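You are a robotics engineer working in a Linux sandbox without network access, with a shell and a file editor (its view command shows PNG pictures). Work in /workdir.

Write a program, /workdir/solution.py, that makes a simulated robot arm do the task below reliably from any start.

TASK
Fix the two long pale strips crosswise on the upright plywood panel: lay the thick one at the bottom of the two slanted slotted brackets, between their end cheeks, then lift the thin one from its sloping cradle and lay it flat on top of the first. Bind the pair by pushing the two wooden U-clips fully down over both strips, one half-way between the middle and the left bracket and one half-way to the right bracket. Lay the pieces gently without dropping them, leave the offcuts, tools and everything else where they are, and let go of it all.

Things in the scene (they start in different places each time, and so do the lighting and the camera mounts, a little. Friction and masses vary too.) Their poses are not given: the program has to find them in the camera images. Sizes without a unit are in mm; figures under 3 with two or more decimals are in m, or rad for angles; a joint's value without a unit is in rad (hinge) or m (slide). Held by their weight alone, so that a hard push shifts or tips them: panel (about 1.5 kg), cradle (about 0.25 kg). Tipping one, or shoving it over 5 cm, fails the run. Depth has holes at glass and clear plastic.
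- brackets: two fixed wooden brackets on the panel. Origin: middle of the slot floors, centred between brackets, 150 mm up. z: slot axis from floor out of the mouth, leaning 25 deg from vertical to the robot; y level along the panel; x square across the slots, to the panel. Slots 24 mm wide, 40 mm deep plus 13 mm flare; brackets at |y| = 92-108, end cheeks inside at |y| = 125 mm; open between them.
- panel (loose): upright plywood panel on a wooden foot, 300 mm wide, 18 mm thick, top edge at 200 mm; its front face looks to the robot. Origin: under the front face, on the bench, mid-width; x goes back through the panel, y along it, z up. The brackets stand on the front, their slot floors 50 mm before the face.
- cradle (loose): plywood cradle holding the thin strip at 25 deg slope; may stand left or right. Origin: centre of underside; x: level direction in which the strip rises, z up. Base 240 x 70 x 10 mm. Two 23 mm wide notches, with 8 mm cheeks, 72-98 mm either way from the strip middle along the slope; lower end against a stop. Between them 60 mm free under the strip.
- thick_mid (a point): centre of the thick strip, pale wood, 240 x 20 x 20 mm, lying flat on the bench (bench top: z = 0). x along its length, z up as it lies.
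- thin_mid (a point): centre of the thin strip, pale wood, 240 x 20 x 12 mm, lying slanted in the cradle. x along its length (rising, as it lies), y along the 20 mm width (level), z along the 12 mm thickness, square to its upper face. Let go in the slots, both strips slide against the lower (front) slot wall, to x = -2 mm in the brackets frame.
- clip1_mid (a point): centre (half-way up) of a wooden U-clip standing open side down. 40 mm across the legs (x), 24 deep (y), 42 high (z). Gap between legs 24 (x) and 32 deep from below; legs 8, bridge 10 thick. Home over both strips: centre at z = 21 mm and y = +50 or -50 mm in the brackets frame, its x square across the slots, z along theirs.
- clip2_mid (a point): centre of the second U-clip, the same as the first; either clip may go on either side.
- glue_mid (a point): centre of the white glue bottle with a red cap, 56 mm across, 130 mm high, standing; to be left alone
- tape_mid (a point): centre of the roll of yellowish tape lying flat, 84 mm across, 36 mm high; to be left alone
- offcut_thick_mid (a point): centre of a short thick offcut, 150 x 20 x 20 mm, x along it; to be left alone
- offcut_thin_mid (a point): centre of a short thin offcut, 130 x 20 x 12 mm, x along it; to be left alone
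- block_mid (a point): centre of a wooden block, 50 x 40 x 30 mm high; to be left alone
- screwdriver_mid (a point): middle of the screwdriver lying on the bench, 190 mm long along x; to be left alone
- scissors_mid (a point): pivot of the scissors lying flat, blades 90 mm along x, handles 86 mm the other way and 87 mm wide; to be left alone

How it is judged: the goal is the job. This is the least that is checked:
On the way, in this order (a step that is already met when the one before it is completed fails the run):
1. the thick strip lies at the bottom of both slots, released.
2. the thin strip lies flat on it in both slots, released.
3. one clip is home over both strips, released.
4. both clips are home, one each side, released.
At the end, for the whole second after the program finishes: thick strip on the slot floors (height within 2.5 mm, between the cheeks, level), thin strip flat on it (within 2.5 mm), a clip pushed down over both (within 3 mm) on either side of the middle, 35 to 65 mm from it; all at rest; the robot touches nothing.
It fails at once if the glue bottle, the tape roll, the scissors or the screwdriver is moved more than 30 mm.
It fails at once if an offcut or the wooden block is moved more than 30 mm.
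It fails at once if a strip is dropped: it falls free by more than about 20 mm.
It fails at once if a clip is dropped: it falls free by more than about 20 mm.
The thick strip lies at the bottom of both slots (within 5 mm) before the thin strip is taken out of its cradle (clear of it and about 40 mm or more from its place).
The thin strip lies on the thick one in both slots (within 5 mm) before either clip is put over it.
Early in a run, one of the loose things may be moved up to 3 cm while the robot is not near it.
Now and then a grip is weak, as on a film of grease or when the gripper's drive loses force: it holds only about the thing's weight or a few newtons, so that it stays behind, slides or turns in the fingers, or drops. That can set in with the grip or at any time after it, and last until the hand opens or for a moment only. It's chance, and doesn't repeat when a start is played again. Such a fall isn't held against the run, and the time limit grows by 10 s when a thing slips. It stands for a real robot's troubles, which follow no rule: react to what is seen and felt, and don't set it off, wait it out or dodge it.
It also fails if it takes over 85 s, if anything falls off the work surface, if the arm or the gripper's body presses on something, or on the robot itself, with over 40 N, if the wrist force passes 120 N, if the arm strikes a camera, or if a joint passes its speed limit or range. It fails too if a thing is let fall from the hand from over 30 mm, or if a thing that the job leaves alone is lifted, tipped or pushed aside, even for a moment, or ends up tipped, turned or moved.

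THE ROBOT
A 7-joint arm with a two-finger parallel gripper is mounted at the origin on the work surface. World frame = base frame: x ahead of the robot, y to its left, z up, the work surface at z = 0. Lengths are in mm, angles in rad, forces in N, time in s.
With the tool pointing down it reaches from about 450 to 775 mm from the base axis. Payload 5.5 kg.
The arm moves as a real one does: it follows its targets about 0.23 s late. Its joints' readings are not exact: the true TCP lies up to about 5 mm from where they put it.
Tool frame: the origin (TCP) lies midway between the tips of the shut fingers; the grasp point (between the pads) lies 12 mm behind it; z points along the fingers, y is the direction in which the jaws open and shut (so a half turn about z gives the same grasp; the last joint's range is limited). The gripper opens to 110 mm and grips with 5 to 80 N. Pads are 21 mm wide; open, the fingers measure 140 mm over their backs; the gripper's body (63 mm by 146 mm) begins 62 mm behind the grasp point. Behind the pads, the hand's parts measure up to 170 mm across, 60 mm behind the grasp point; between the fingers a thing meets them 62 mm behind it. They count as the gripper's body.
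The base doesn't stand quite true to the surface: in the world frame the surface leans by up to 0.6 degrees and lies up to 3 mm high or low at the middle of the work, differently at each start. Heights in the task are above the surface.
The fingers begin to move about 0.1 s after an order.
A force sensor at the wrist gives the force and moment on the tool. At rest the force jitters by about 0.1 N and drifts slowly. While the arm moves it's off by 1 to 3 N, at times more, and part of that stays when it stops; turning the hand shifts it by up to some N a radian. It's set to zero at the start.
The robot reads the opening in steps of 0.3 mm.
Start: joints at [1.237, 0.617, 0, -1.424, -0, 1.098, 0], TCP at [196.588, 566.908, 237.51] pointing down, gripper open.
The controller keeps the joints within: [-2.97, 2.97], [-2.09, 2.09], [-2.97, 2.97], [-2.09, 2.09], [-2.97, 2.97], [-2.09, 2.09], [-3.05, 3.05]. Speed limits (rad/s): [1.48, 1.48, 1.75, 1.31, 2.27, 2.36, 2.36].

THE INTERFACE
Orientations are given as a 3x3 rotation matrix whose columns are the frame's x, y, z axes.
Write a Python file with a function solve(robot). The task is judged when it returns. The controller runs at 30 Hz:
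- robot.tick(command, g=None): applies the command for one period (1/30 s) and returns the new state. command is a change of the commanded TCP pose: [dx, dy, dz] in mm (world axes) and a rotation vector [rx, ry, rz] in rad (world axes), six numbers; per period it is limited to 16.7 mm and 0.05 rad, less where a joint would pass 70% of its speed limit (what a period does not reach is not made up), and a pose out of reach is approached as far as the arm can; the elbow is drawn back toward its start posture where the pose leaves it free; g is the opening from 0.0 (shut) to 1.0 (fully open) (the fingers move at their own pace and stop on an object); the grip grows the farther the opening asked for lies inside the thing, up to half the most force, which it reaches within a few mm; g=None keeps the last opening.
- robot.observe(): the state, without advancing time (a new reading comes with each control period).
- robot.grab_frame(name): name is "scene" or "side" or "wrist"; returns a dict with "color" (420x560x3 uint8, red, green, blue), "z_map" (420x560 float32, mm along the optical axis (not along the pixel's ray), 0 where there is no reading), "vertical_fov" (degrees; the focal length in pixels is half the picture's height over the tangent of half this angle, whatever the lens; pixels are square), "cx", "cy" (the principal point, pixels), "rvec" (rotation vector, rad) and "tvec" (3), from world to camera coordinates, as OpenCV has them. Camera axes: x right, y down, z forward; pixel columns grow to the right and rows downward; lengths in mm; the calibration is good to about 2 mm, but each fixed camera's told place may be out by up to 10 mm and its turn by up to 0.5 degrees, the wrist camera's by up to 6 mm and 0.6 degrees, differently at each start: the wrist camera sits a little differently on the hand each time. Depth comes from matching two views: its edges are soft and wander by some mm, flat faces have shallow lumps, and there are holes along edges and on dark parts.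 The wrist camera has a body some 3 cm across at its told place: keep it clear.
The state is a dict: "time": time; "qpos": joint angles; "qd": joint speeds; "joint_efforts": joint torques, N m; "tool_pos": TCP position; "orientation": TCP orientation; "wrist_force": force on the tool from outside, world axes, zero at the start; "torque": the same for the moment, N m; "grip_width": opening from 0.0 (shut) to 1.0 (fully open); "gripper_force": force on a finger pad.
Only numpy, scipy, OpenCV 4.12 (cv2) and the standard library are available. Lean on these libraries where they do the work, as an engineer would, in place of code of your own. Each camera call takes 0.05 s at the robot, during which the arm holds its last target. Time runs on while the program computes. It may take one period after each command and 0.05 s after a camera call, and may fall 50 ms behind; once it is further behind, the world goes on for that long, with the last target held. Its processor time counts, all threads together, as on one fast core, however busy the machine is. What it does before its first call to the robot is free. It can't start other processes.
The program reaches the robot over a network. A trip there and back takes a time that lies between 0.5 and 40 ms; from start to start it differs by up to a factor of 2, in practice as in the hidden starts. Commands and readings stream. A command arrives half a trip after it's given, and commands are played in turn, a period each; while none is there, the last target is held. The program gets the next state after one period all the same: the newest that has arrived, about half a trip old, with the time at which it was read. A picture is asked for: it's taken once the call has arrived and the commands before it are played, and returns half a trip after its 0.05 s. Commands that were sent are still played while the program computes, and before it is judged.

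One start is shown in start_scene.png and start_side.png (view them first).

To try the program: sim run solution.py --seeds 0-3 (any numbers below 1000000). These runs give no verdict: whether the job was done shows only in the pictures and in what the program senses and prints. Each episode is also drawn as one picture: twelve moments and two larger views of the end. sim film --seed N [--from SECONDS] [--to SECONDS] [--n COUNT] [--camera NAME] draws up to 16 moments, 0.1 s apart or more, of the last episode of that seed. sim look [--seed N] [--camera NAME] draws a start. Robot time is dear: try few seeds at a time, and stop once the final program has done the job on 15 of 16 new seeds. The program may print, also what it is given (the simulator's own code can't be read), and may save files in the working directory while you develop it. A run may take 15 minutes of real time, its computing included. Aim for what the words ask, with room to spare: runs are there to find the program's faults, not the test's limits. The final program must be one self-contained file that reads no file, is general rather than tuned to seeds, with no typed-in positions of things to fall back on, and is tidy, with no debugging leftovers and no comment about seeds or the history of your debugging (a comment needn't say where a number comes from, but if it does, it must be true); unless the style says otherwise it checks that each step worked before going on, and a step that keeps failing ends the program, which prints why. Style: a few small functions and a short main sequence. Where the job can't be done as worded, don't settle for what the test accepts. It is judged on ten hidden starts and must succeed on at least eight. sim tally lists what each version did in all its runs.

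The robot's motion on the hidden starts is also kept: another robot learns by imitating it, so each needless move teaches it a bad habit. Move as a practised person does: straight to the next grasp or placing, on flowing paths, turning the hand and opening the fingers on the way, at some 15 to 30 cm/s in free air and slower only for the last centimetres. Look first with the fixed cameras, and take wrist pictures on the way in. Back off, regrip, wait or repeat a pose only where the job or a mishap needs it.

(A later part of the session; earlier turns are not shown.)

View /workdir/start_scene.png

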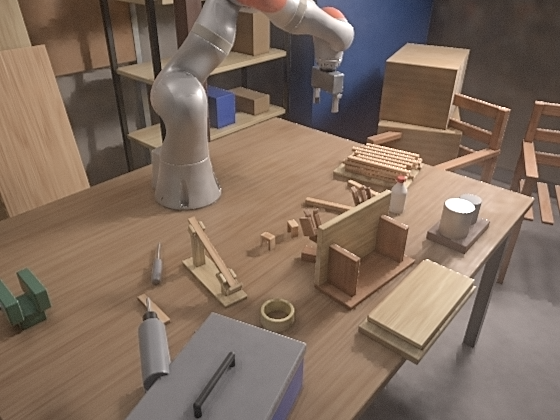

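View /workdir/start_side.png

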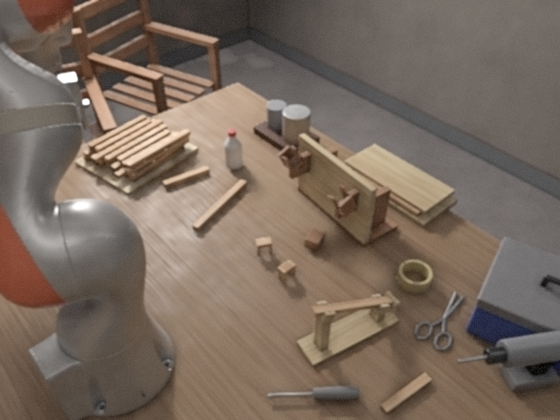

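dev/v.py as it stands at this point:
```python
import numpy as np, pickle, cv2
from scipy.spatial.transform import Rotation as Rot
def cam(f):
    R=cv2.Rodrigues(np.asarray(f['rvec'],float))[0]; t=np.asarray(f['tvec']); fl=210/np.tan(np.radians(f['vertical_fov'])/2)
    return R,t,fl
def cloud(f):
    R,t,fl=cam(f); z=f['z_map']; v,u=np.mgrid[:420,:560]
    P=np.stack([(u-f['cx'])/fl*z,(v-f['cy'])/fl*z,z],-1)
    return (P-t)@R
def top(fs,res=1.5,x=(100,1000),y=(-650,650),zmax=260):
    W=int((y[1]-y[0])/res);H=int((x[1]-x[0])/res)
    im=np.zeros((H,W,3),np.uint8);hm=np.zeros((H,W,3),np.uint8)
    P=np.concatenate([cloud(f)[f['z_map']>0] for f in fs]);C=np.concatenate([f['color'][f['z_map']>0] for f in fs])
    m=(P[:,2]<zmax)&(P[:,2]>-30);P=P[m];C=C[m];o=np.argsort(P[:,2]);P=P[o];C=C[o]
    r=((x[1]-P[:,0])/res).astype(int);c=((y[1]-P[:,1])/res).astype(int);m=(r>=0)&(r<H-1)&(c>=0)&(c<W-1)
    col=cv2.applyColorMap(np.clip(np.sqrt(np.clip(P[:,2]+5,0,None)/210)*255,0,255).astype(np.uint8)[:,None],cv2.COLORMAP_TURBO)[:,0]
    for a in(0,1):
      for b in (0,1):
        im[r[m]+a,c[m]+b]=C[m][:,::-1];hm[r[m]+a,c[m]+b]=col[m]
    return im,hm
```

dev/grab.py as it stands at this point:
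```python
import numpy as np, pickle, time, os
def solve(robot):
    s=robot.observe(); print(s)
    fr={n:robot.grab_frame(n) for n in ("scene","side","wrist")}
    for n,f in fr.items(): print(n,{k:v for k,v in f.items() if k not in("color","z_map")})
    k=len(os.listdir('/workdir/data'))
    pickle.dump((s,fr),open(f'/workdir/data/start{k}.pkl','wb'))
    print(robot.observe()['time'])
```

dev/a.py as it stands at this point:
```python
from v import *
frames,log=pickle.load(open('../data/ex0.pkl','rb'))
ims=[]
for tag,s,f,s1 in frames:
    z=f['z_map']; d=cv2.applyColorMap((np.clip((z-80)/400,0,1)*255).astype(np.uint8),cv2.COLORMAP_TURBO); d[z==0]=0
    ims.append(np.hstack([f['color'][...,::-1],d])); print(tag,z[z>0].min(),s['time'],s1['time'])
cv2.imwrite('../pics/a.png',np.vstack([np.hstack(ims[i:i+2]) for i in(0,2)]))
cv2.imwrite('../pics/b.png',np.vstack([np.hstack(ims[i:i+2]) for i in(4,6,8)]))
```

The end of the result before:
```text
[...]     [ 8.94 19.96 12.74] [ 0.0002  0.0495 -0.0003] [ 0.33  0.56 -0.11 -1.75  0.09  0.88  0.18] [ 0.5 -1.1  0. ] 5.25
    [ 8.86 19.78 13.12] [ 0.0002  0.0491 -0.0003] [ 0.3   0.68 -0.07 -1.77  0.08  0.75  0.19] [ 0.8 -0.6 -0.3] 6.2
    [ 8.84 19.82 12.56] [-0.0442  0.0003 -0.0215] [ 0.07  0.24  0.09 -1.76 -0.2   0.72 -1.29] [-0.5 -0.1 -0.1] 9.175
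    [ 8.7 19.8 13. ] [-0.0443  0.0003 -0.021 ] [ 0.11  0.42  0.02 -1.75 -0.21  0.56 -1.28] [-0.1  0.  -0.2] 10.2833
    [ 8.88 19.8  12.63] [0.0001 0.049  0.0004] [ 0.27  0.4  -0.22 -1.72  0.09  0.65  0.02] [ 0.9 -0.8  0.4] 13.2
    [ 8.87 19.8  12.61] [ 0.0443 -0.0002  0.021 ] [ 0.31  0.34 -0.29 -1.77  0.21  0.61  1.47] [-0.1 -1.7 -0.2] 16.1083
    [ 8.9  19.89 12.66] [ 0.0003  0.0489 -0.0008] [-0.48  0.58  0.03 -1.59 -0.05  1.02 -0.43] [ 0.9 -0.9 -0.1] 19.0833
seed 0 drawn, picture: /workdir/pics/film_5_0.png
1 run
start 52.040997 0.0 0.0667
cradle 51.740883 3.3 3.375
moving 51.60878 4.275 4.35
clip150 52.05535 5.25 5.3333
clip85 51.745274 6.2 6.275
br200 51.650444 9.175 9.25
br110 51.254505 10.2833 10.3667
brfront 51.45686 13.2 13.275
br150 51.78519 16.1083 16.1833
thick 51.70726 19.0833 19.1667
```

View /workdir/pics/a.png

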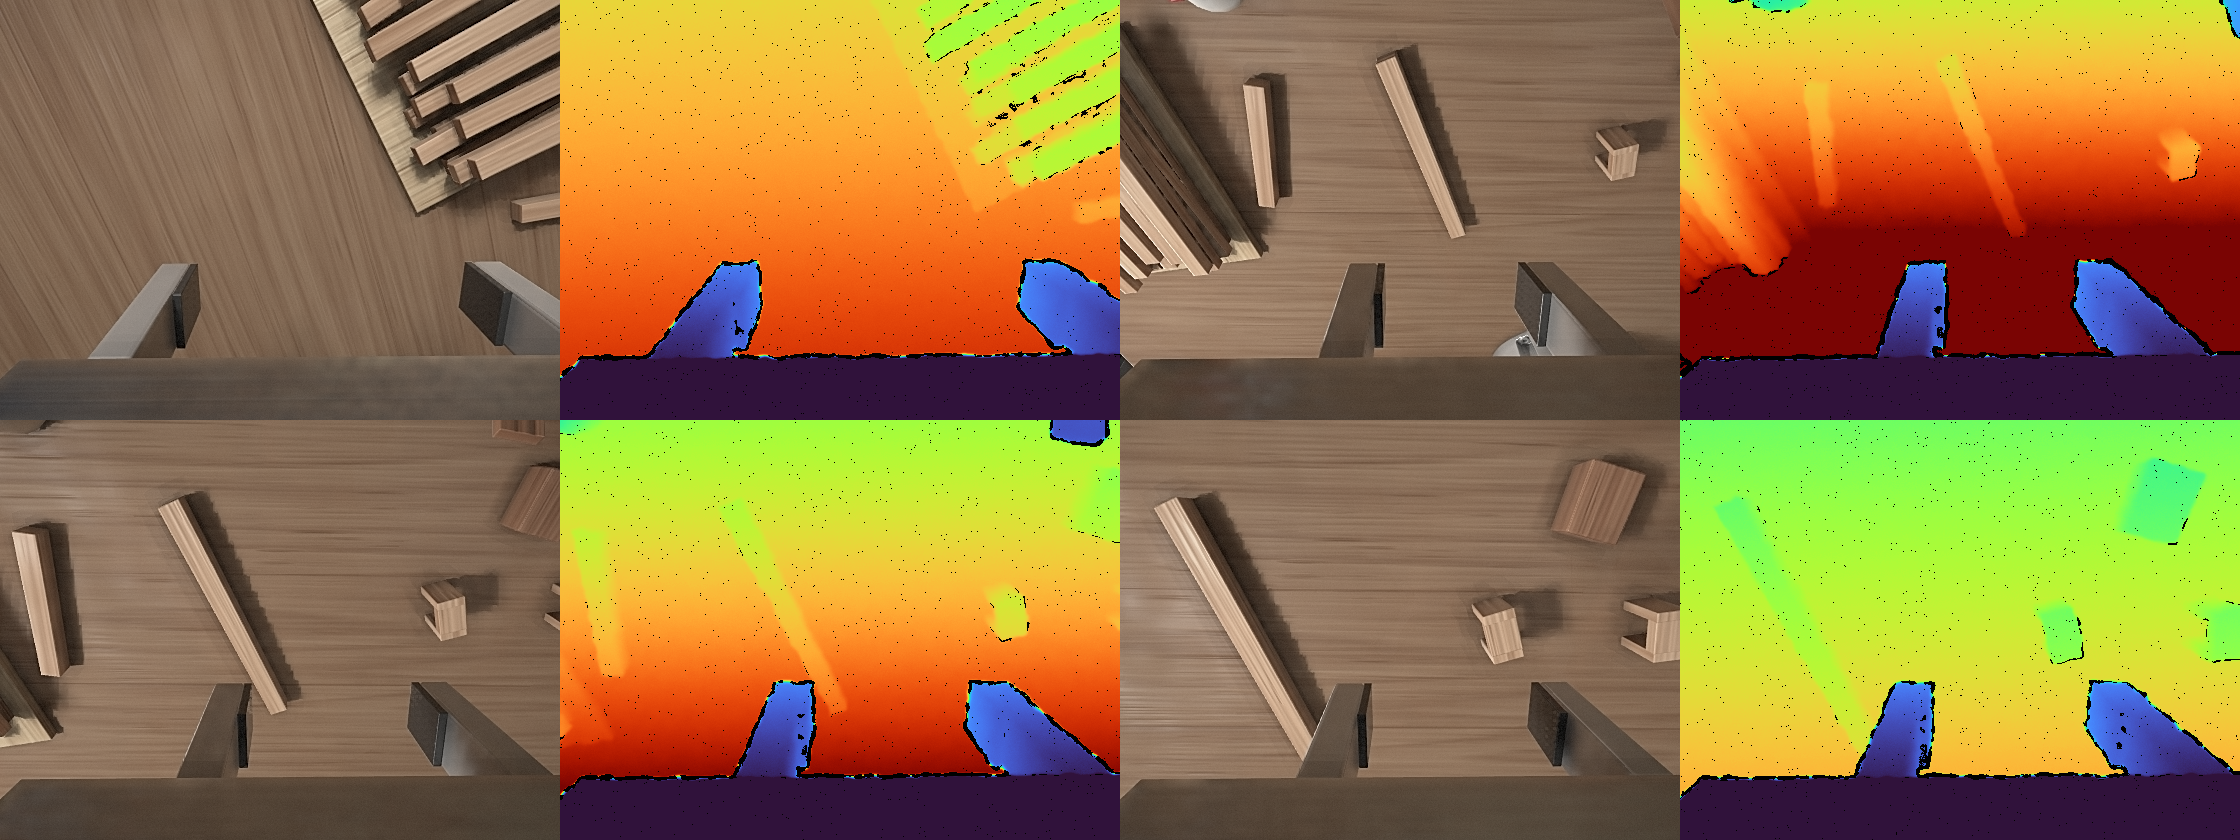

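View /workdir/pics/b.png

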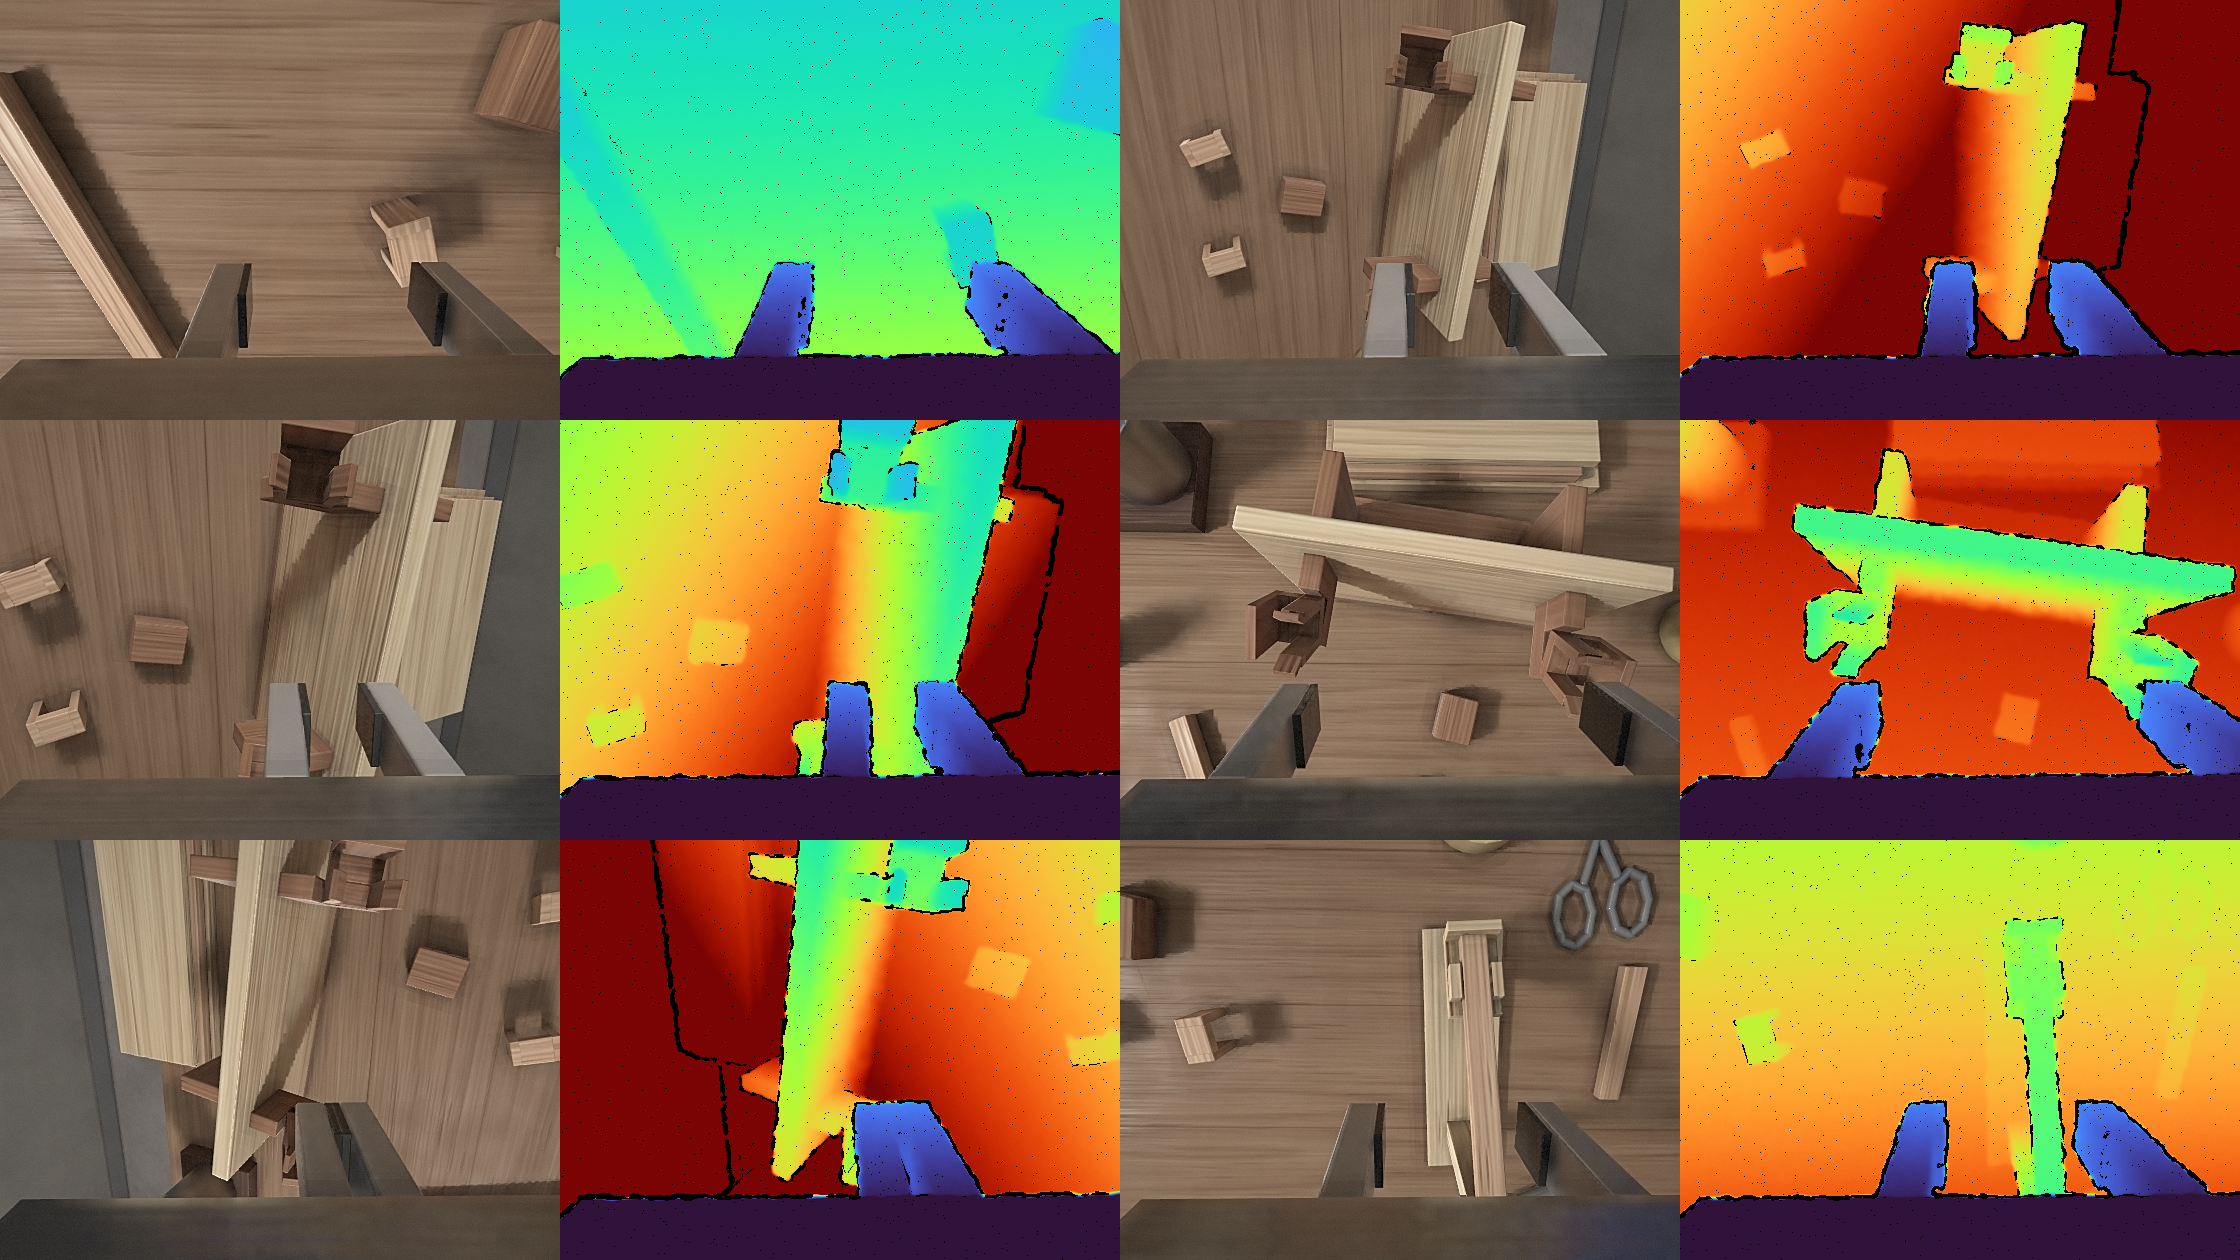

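```bash
cd /workdir/dev; cat > a.py <<'E'
from v import *
frames,log=pickle.load(open('../data/ex0.pkl','rb'))
F={t:f for t,s,f,_ in frames}
def crop(t,x,y,w=180,h=135,k=4):
    c=F[t]['color'][y:y+h,x:x+w,::-1].astype(float); c=(255*(c/255)**.7).astype(np.uint8)
    return cv2.resize(c,None,fx=k,fy=k,interpolation=cv2.INTER_CUBIC)
cv2.imwrite('../pics/a.png',np.vstack([np.hstack([crop('br200',240,0),crop('br110',240,0)]),np.hstack([crop('brfront',90,125),crop('brfront',370,160)]),np.hstack([crop('br150',260,0),crop('clip150',380,130)])]))
for t,s,f,s1 in frames:
    P=cloud(f)[f['z_map']>0]; P=P[(abs(P[:,2])<12)&(P[:,0]<900)]
    for i in range(5):
        A=np.c_[P[:,:2]-[500,0],np.ones(len(P))]; c=np.linalg.lstsq(A,P[:,2],rcond=None)[0]; r=P[:,2]-A@c; P=P[abs(r)<3*r.std()]
    R,tt,fl=cam(f)
    print(t,np.degrees(c[:2]).round(2),c[2].round(2),r.std().round(2),(s['orientation'].T@(-R.T@tt-s['tool_pos'])).round(1),(s1['orientation'].T@(-R.T@tt-s1['tool_pos'])).round(1))
# lag
c=np.array([l[0] for l in log[:100]]);m=np.array([l[1]['tool_pos'] for l in log[:100]]);t=np.array([l[1]['time'] for l in log[:100]])
for i in range(0,100,4): print(round(t[i],3),c[i].round(1),m[i].round(1),log[i][1]['wrist_force'].round(1),log[i][1]['grip_width'])
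E
python3 a.py
```

View /workdir/pics/a.png

```text
start [-0.31  0.35] 3.0 0.79 [ -65.5   18.5 -138. ] [ -65.5   18.5 -138. ]
cradle [0.04 0.38] 5.44 0.94 [ -65.6   18.5 -138. ] [ -65.5   18.5 -138. ]
moving [-0.01  0.51] 4.68 0.81 [ -63.1   14.4 -135.7] [ -70.6   26.7 -142.6]
clip150 [-0.04  0.63] 4.25 0.73 [ -65.5   18.4 -138. ] [ -65.6   18.5 -138. ]
clip85 [-0.04  0.63] 4.14 0.68 [ -65.6   18.5 -137.9] [ -65.5   18.5 -138.1]
br200 [-0.41  0.26] 6.51 1.03 [ -65.5   18.5 -138. ] [ -65.6   18.5 -138. ]
br110 [-0.41  0.24] 6.7 0.9 [ -65.6   18.5 -137.9] [ -65.5   18.5 -138.1]
brfront [-0.05  0.76] 3.55 0.88 [ -65.5   18.5 -138. ] [ -65.5   18.5 -138. ]
br150 [0.6  0.45] 3.2 1.0 [ -65.6   18.5 -138. ] [ -65.5   18.5 -138. ]
thick [-0.19  0.61] 6.17 0.79 [ -65.5   18.5 -138. ] [ -65.6   18.5 -138. ]
0.1 [196.7 566.8 237.5] [196.6 566.9 237.5] [ 0.  -0.1  0. ] 0.9993846153846154
0.233 [200.4 563.9 237.8] [196.7 566.9 237.5] [-0.3  0.1 -0.1] 0.9378461538461539
0.367 [208.6 557.5 238.4] [198.  565.8 237.6] [-0.9  0.6  0. ] 0.5612307692307692
0.5 [220.8 547.9 239.2] [202.9 562.  238. ] [-0.8  0.4 -0.1] 0.5046153846153846
0.633 [236.5 535.6 240.4] [211.8 555.  238.6] [-0.9  0.8 -0.4] 0.4996923076923077
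0.767 [255.2 520.9 241.7] [224.6 545.1 239.5] [-1.5  0.3  0.6] 0.4996923076923077
0.9 [276.5 504.3 243.2] [240.7 532.5 240.6] [-0.8  0.1 -0.4] 0.4996923076923077
1.033 [299.7 486.1 244.9] [259.8 517.7 241.9] [-0.2  0.8  0.4] 0.4996923076923077
1.167 [324.4 466.7 246.6] [281.3 501.  243.5] [ 0.   0.2 -0.5] 0.4996923076923077
1.3 [350.1 446.5 248.5] [304.7 482.8 245.1] [-0.9  0.1 -0.4] 0.4996923076923077
1.433 [376.3 426.  250.3] [329.5 463.4 246.9] [ 0.3 -0.5 -0.5] 0.4996923076923077
1.567 [402.5 405.4 252.2] [355.2 443.4 248.7] [-0.3  0.1 -0.3] 0.4996923076923077
1.7 [428.3 385.2 254. ] [381.3 423.  250.6] [ 0.3 -0.1 -0.4] 0.4996923076923077
1.833 [453.  365.8 255.8] [407.3 402.7 252.4] [ 0.4  0.  -0.4] 0.4996923076923077
1.967 [476.2 347.6 257.4] [432.7 382.7 254.3] [ 1.3 -0.8 -0.6] 0.4996923076923077
2.1 [497.4 331.  259. ] [457.  363.7 256. ] [ 0.5 -0.5  0. ] 0.4996923076923077
2.233 [516.1 316.3 260.3] [479.7 345.8 257.7] [ 0.7 -0.3 -0.2] 0.4996923076923077
2.367 [531.8 304.  261.4] [500.3 329.6 259.2] [ 0.5 -0.8 -0.8] 0.4996923076923077
2.5 [544.  294.4 262.3] [518.3 315.3 260.4] [ 0.8 -1.  -0.8] 0.4996923076923077
2.633 [552.2 288.  262.9] [533.2 303.4 261.5] [ 1.2 -1.2 -0.5] 0.4996923076923077
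2.767 [555.9 285.1 263.1] [544.5 294.4 262.3] [ 1.6 -0.4 -1.1] 0.4996923076923077
2.9 [556.1 285.  263.1] [551.7 288.5 262.8] [ 1.5 -1.4 -0.5] 0.4996923076923077
3.033 [556.1 285.  263.1] [554.8 286.  263. ] [ 1.1 -1.  -0.5] 0.4996923076923077
3.167 [556.1 285.  263.1] [555.7 285.3 263.1] [ 0.7 -0.8 -0.9] 0.4996923076923077
3.3 [556.1 285.  263.1] [556.  285.1 263.1] [ 0.8 -0.8 -0.7] 0.4996923076923077
```

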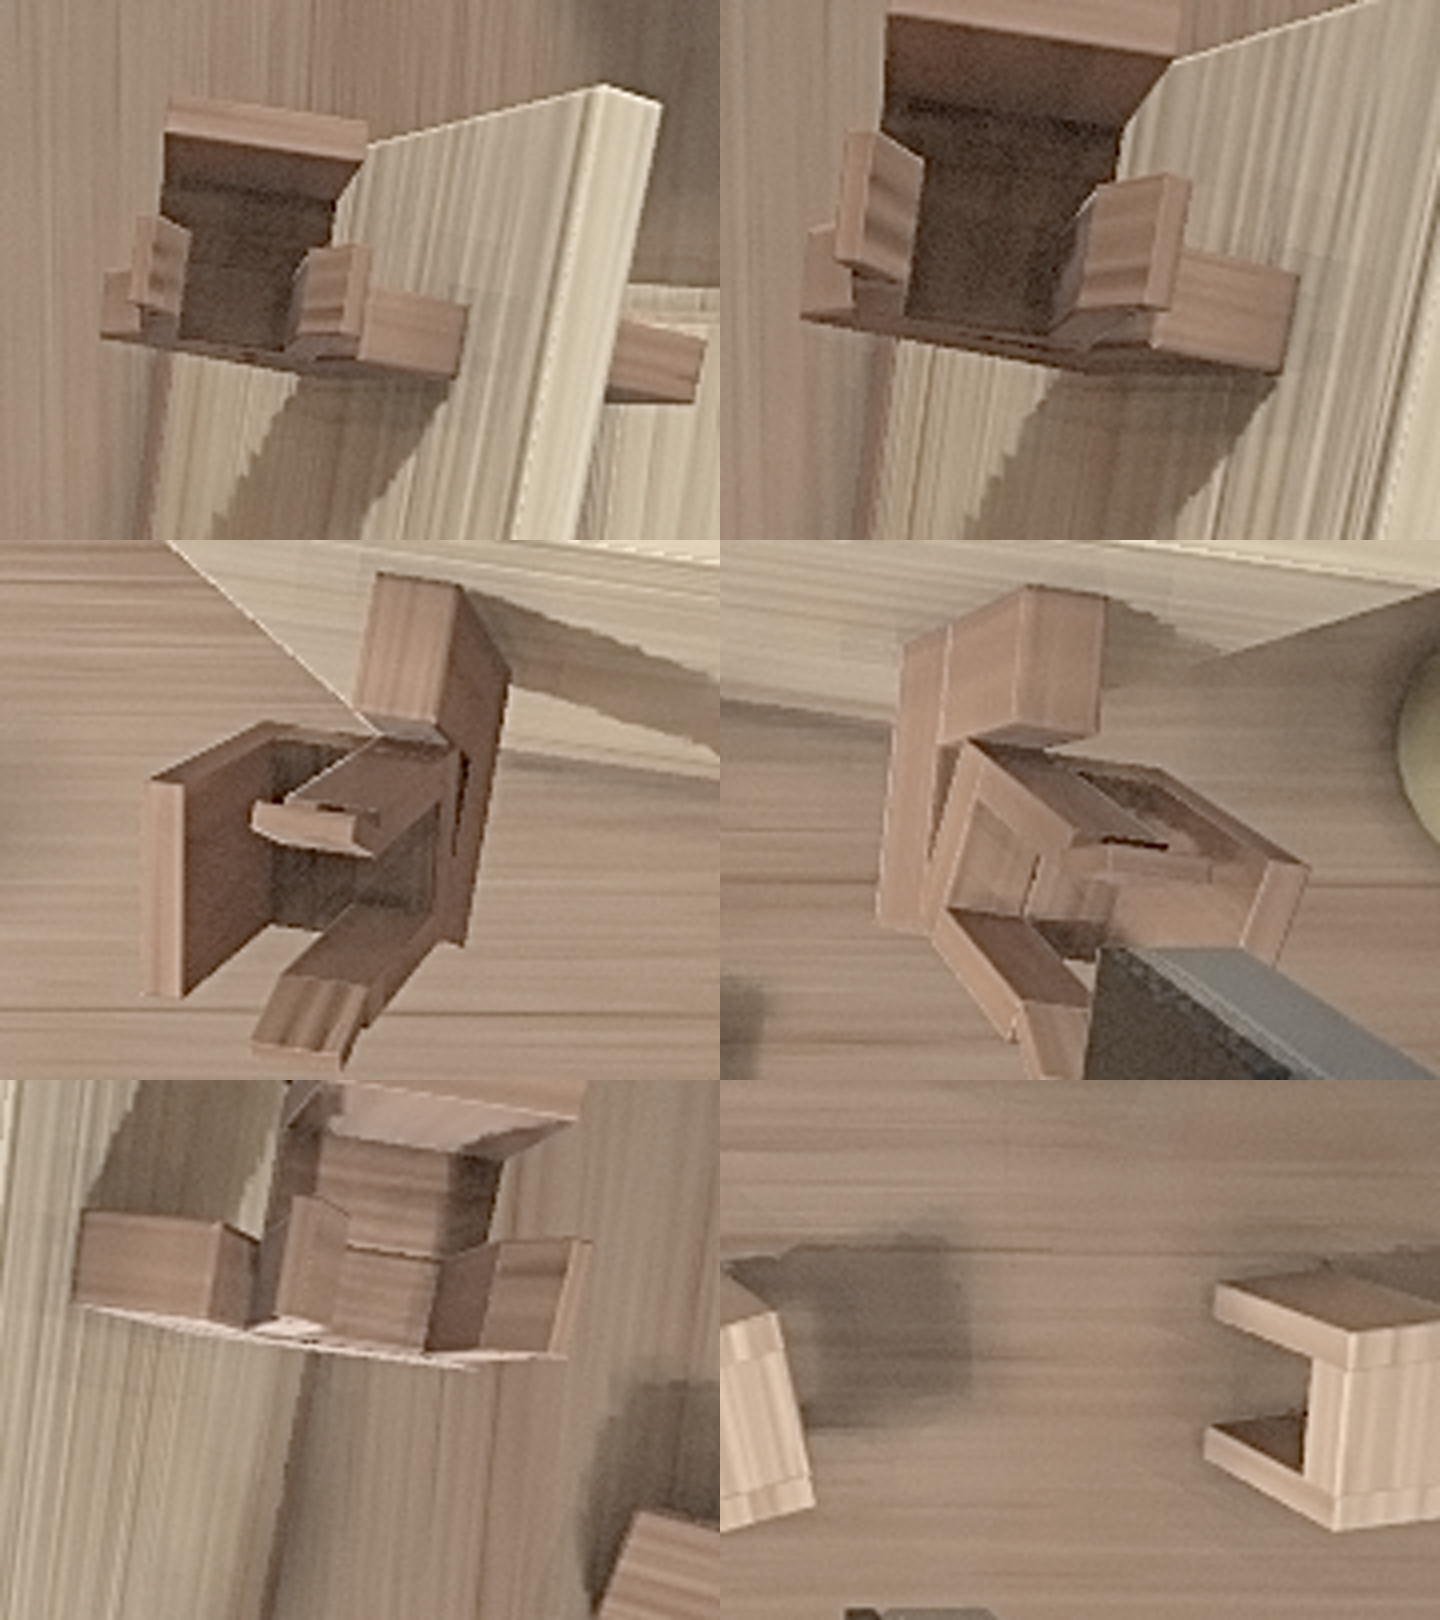

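```bash
cd /workdir; rm data/start*; cat > dev/grab.py <<'E'
import numpy as np, pickle
def solve(robot):
    s=robot.observe()
    fr={n:robot.grab_frame(n) for n in ("scene","side","wrist")}
    k=int(abs(fr['side']['tvec'][0])*1000)
    pickle.dump((s,fr),open(f'/workdir/data/tmp{k}.pkl','wb'))
    print('ID',k)
E
sim run dev/grab.py --seeds 0-23 > /tmp/o.txt; awk '/^seed [0-9]+:/{s=$2+0} /ID/{print "mv data/tmp"$2".pkl data/start"s".pkl"}' /tmp/o.txt | sh; ls data
cd dev; cat > a.py <<'E'
from v import *
ims=[];hs=[]
for k in range(24):
    s,fr=pickle.load(open(f'../data/start{k}.pkl','rb'))
    ims.append(cv2.putText(fr['side']['color'][40:,60:,::-1].copy(),str(k),(440,30),0,1,(0,255,255),2))
    hs.append(top([fr['side']],res=3,x=(200,950),y=(-600,600))[1])
cv2.imwrite('../pics/a.png',np.vstack([np.hstack(ims[i:i+4]) for i in range(0,20,4)]))
cv2.imwrite('../pics/b.png',np.vstack([np.hstack(hs[i:i+4]) for i in range(0,24,4)]))
E
python3 a.py
```

View /workdir/pics/a.png

View /workdir/pics/b.png

```text
ex0.pkl
start0.pkl
start1.pkl
start10.pkl
start11.pkl
start12.pkl
start13.pkl
start14.pkl
start15.pkl
start16.pkl
start17.pkl
start18.pkl
start19.pkl
start2.pkl
start20.pkl
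start21.pkl
start22.pkl
start23.pkl
start3.pkl
start4.pkl
start5.pkl
start6.pkl
start7.pkl
start8.pkl
start9.pkl
```

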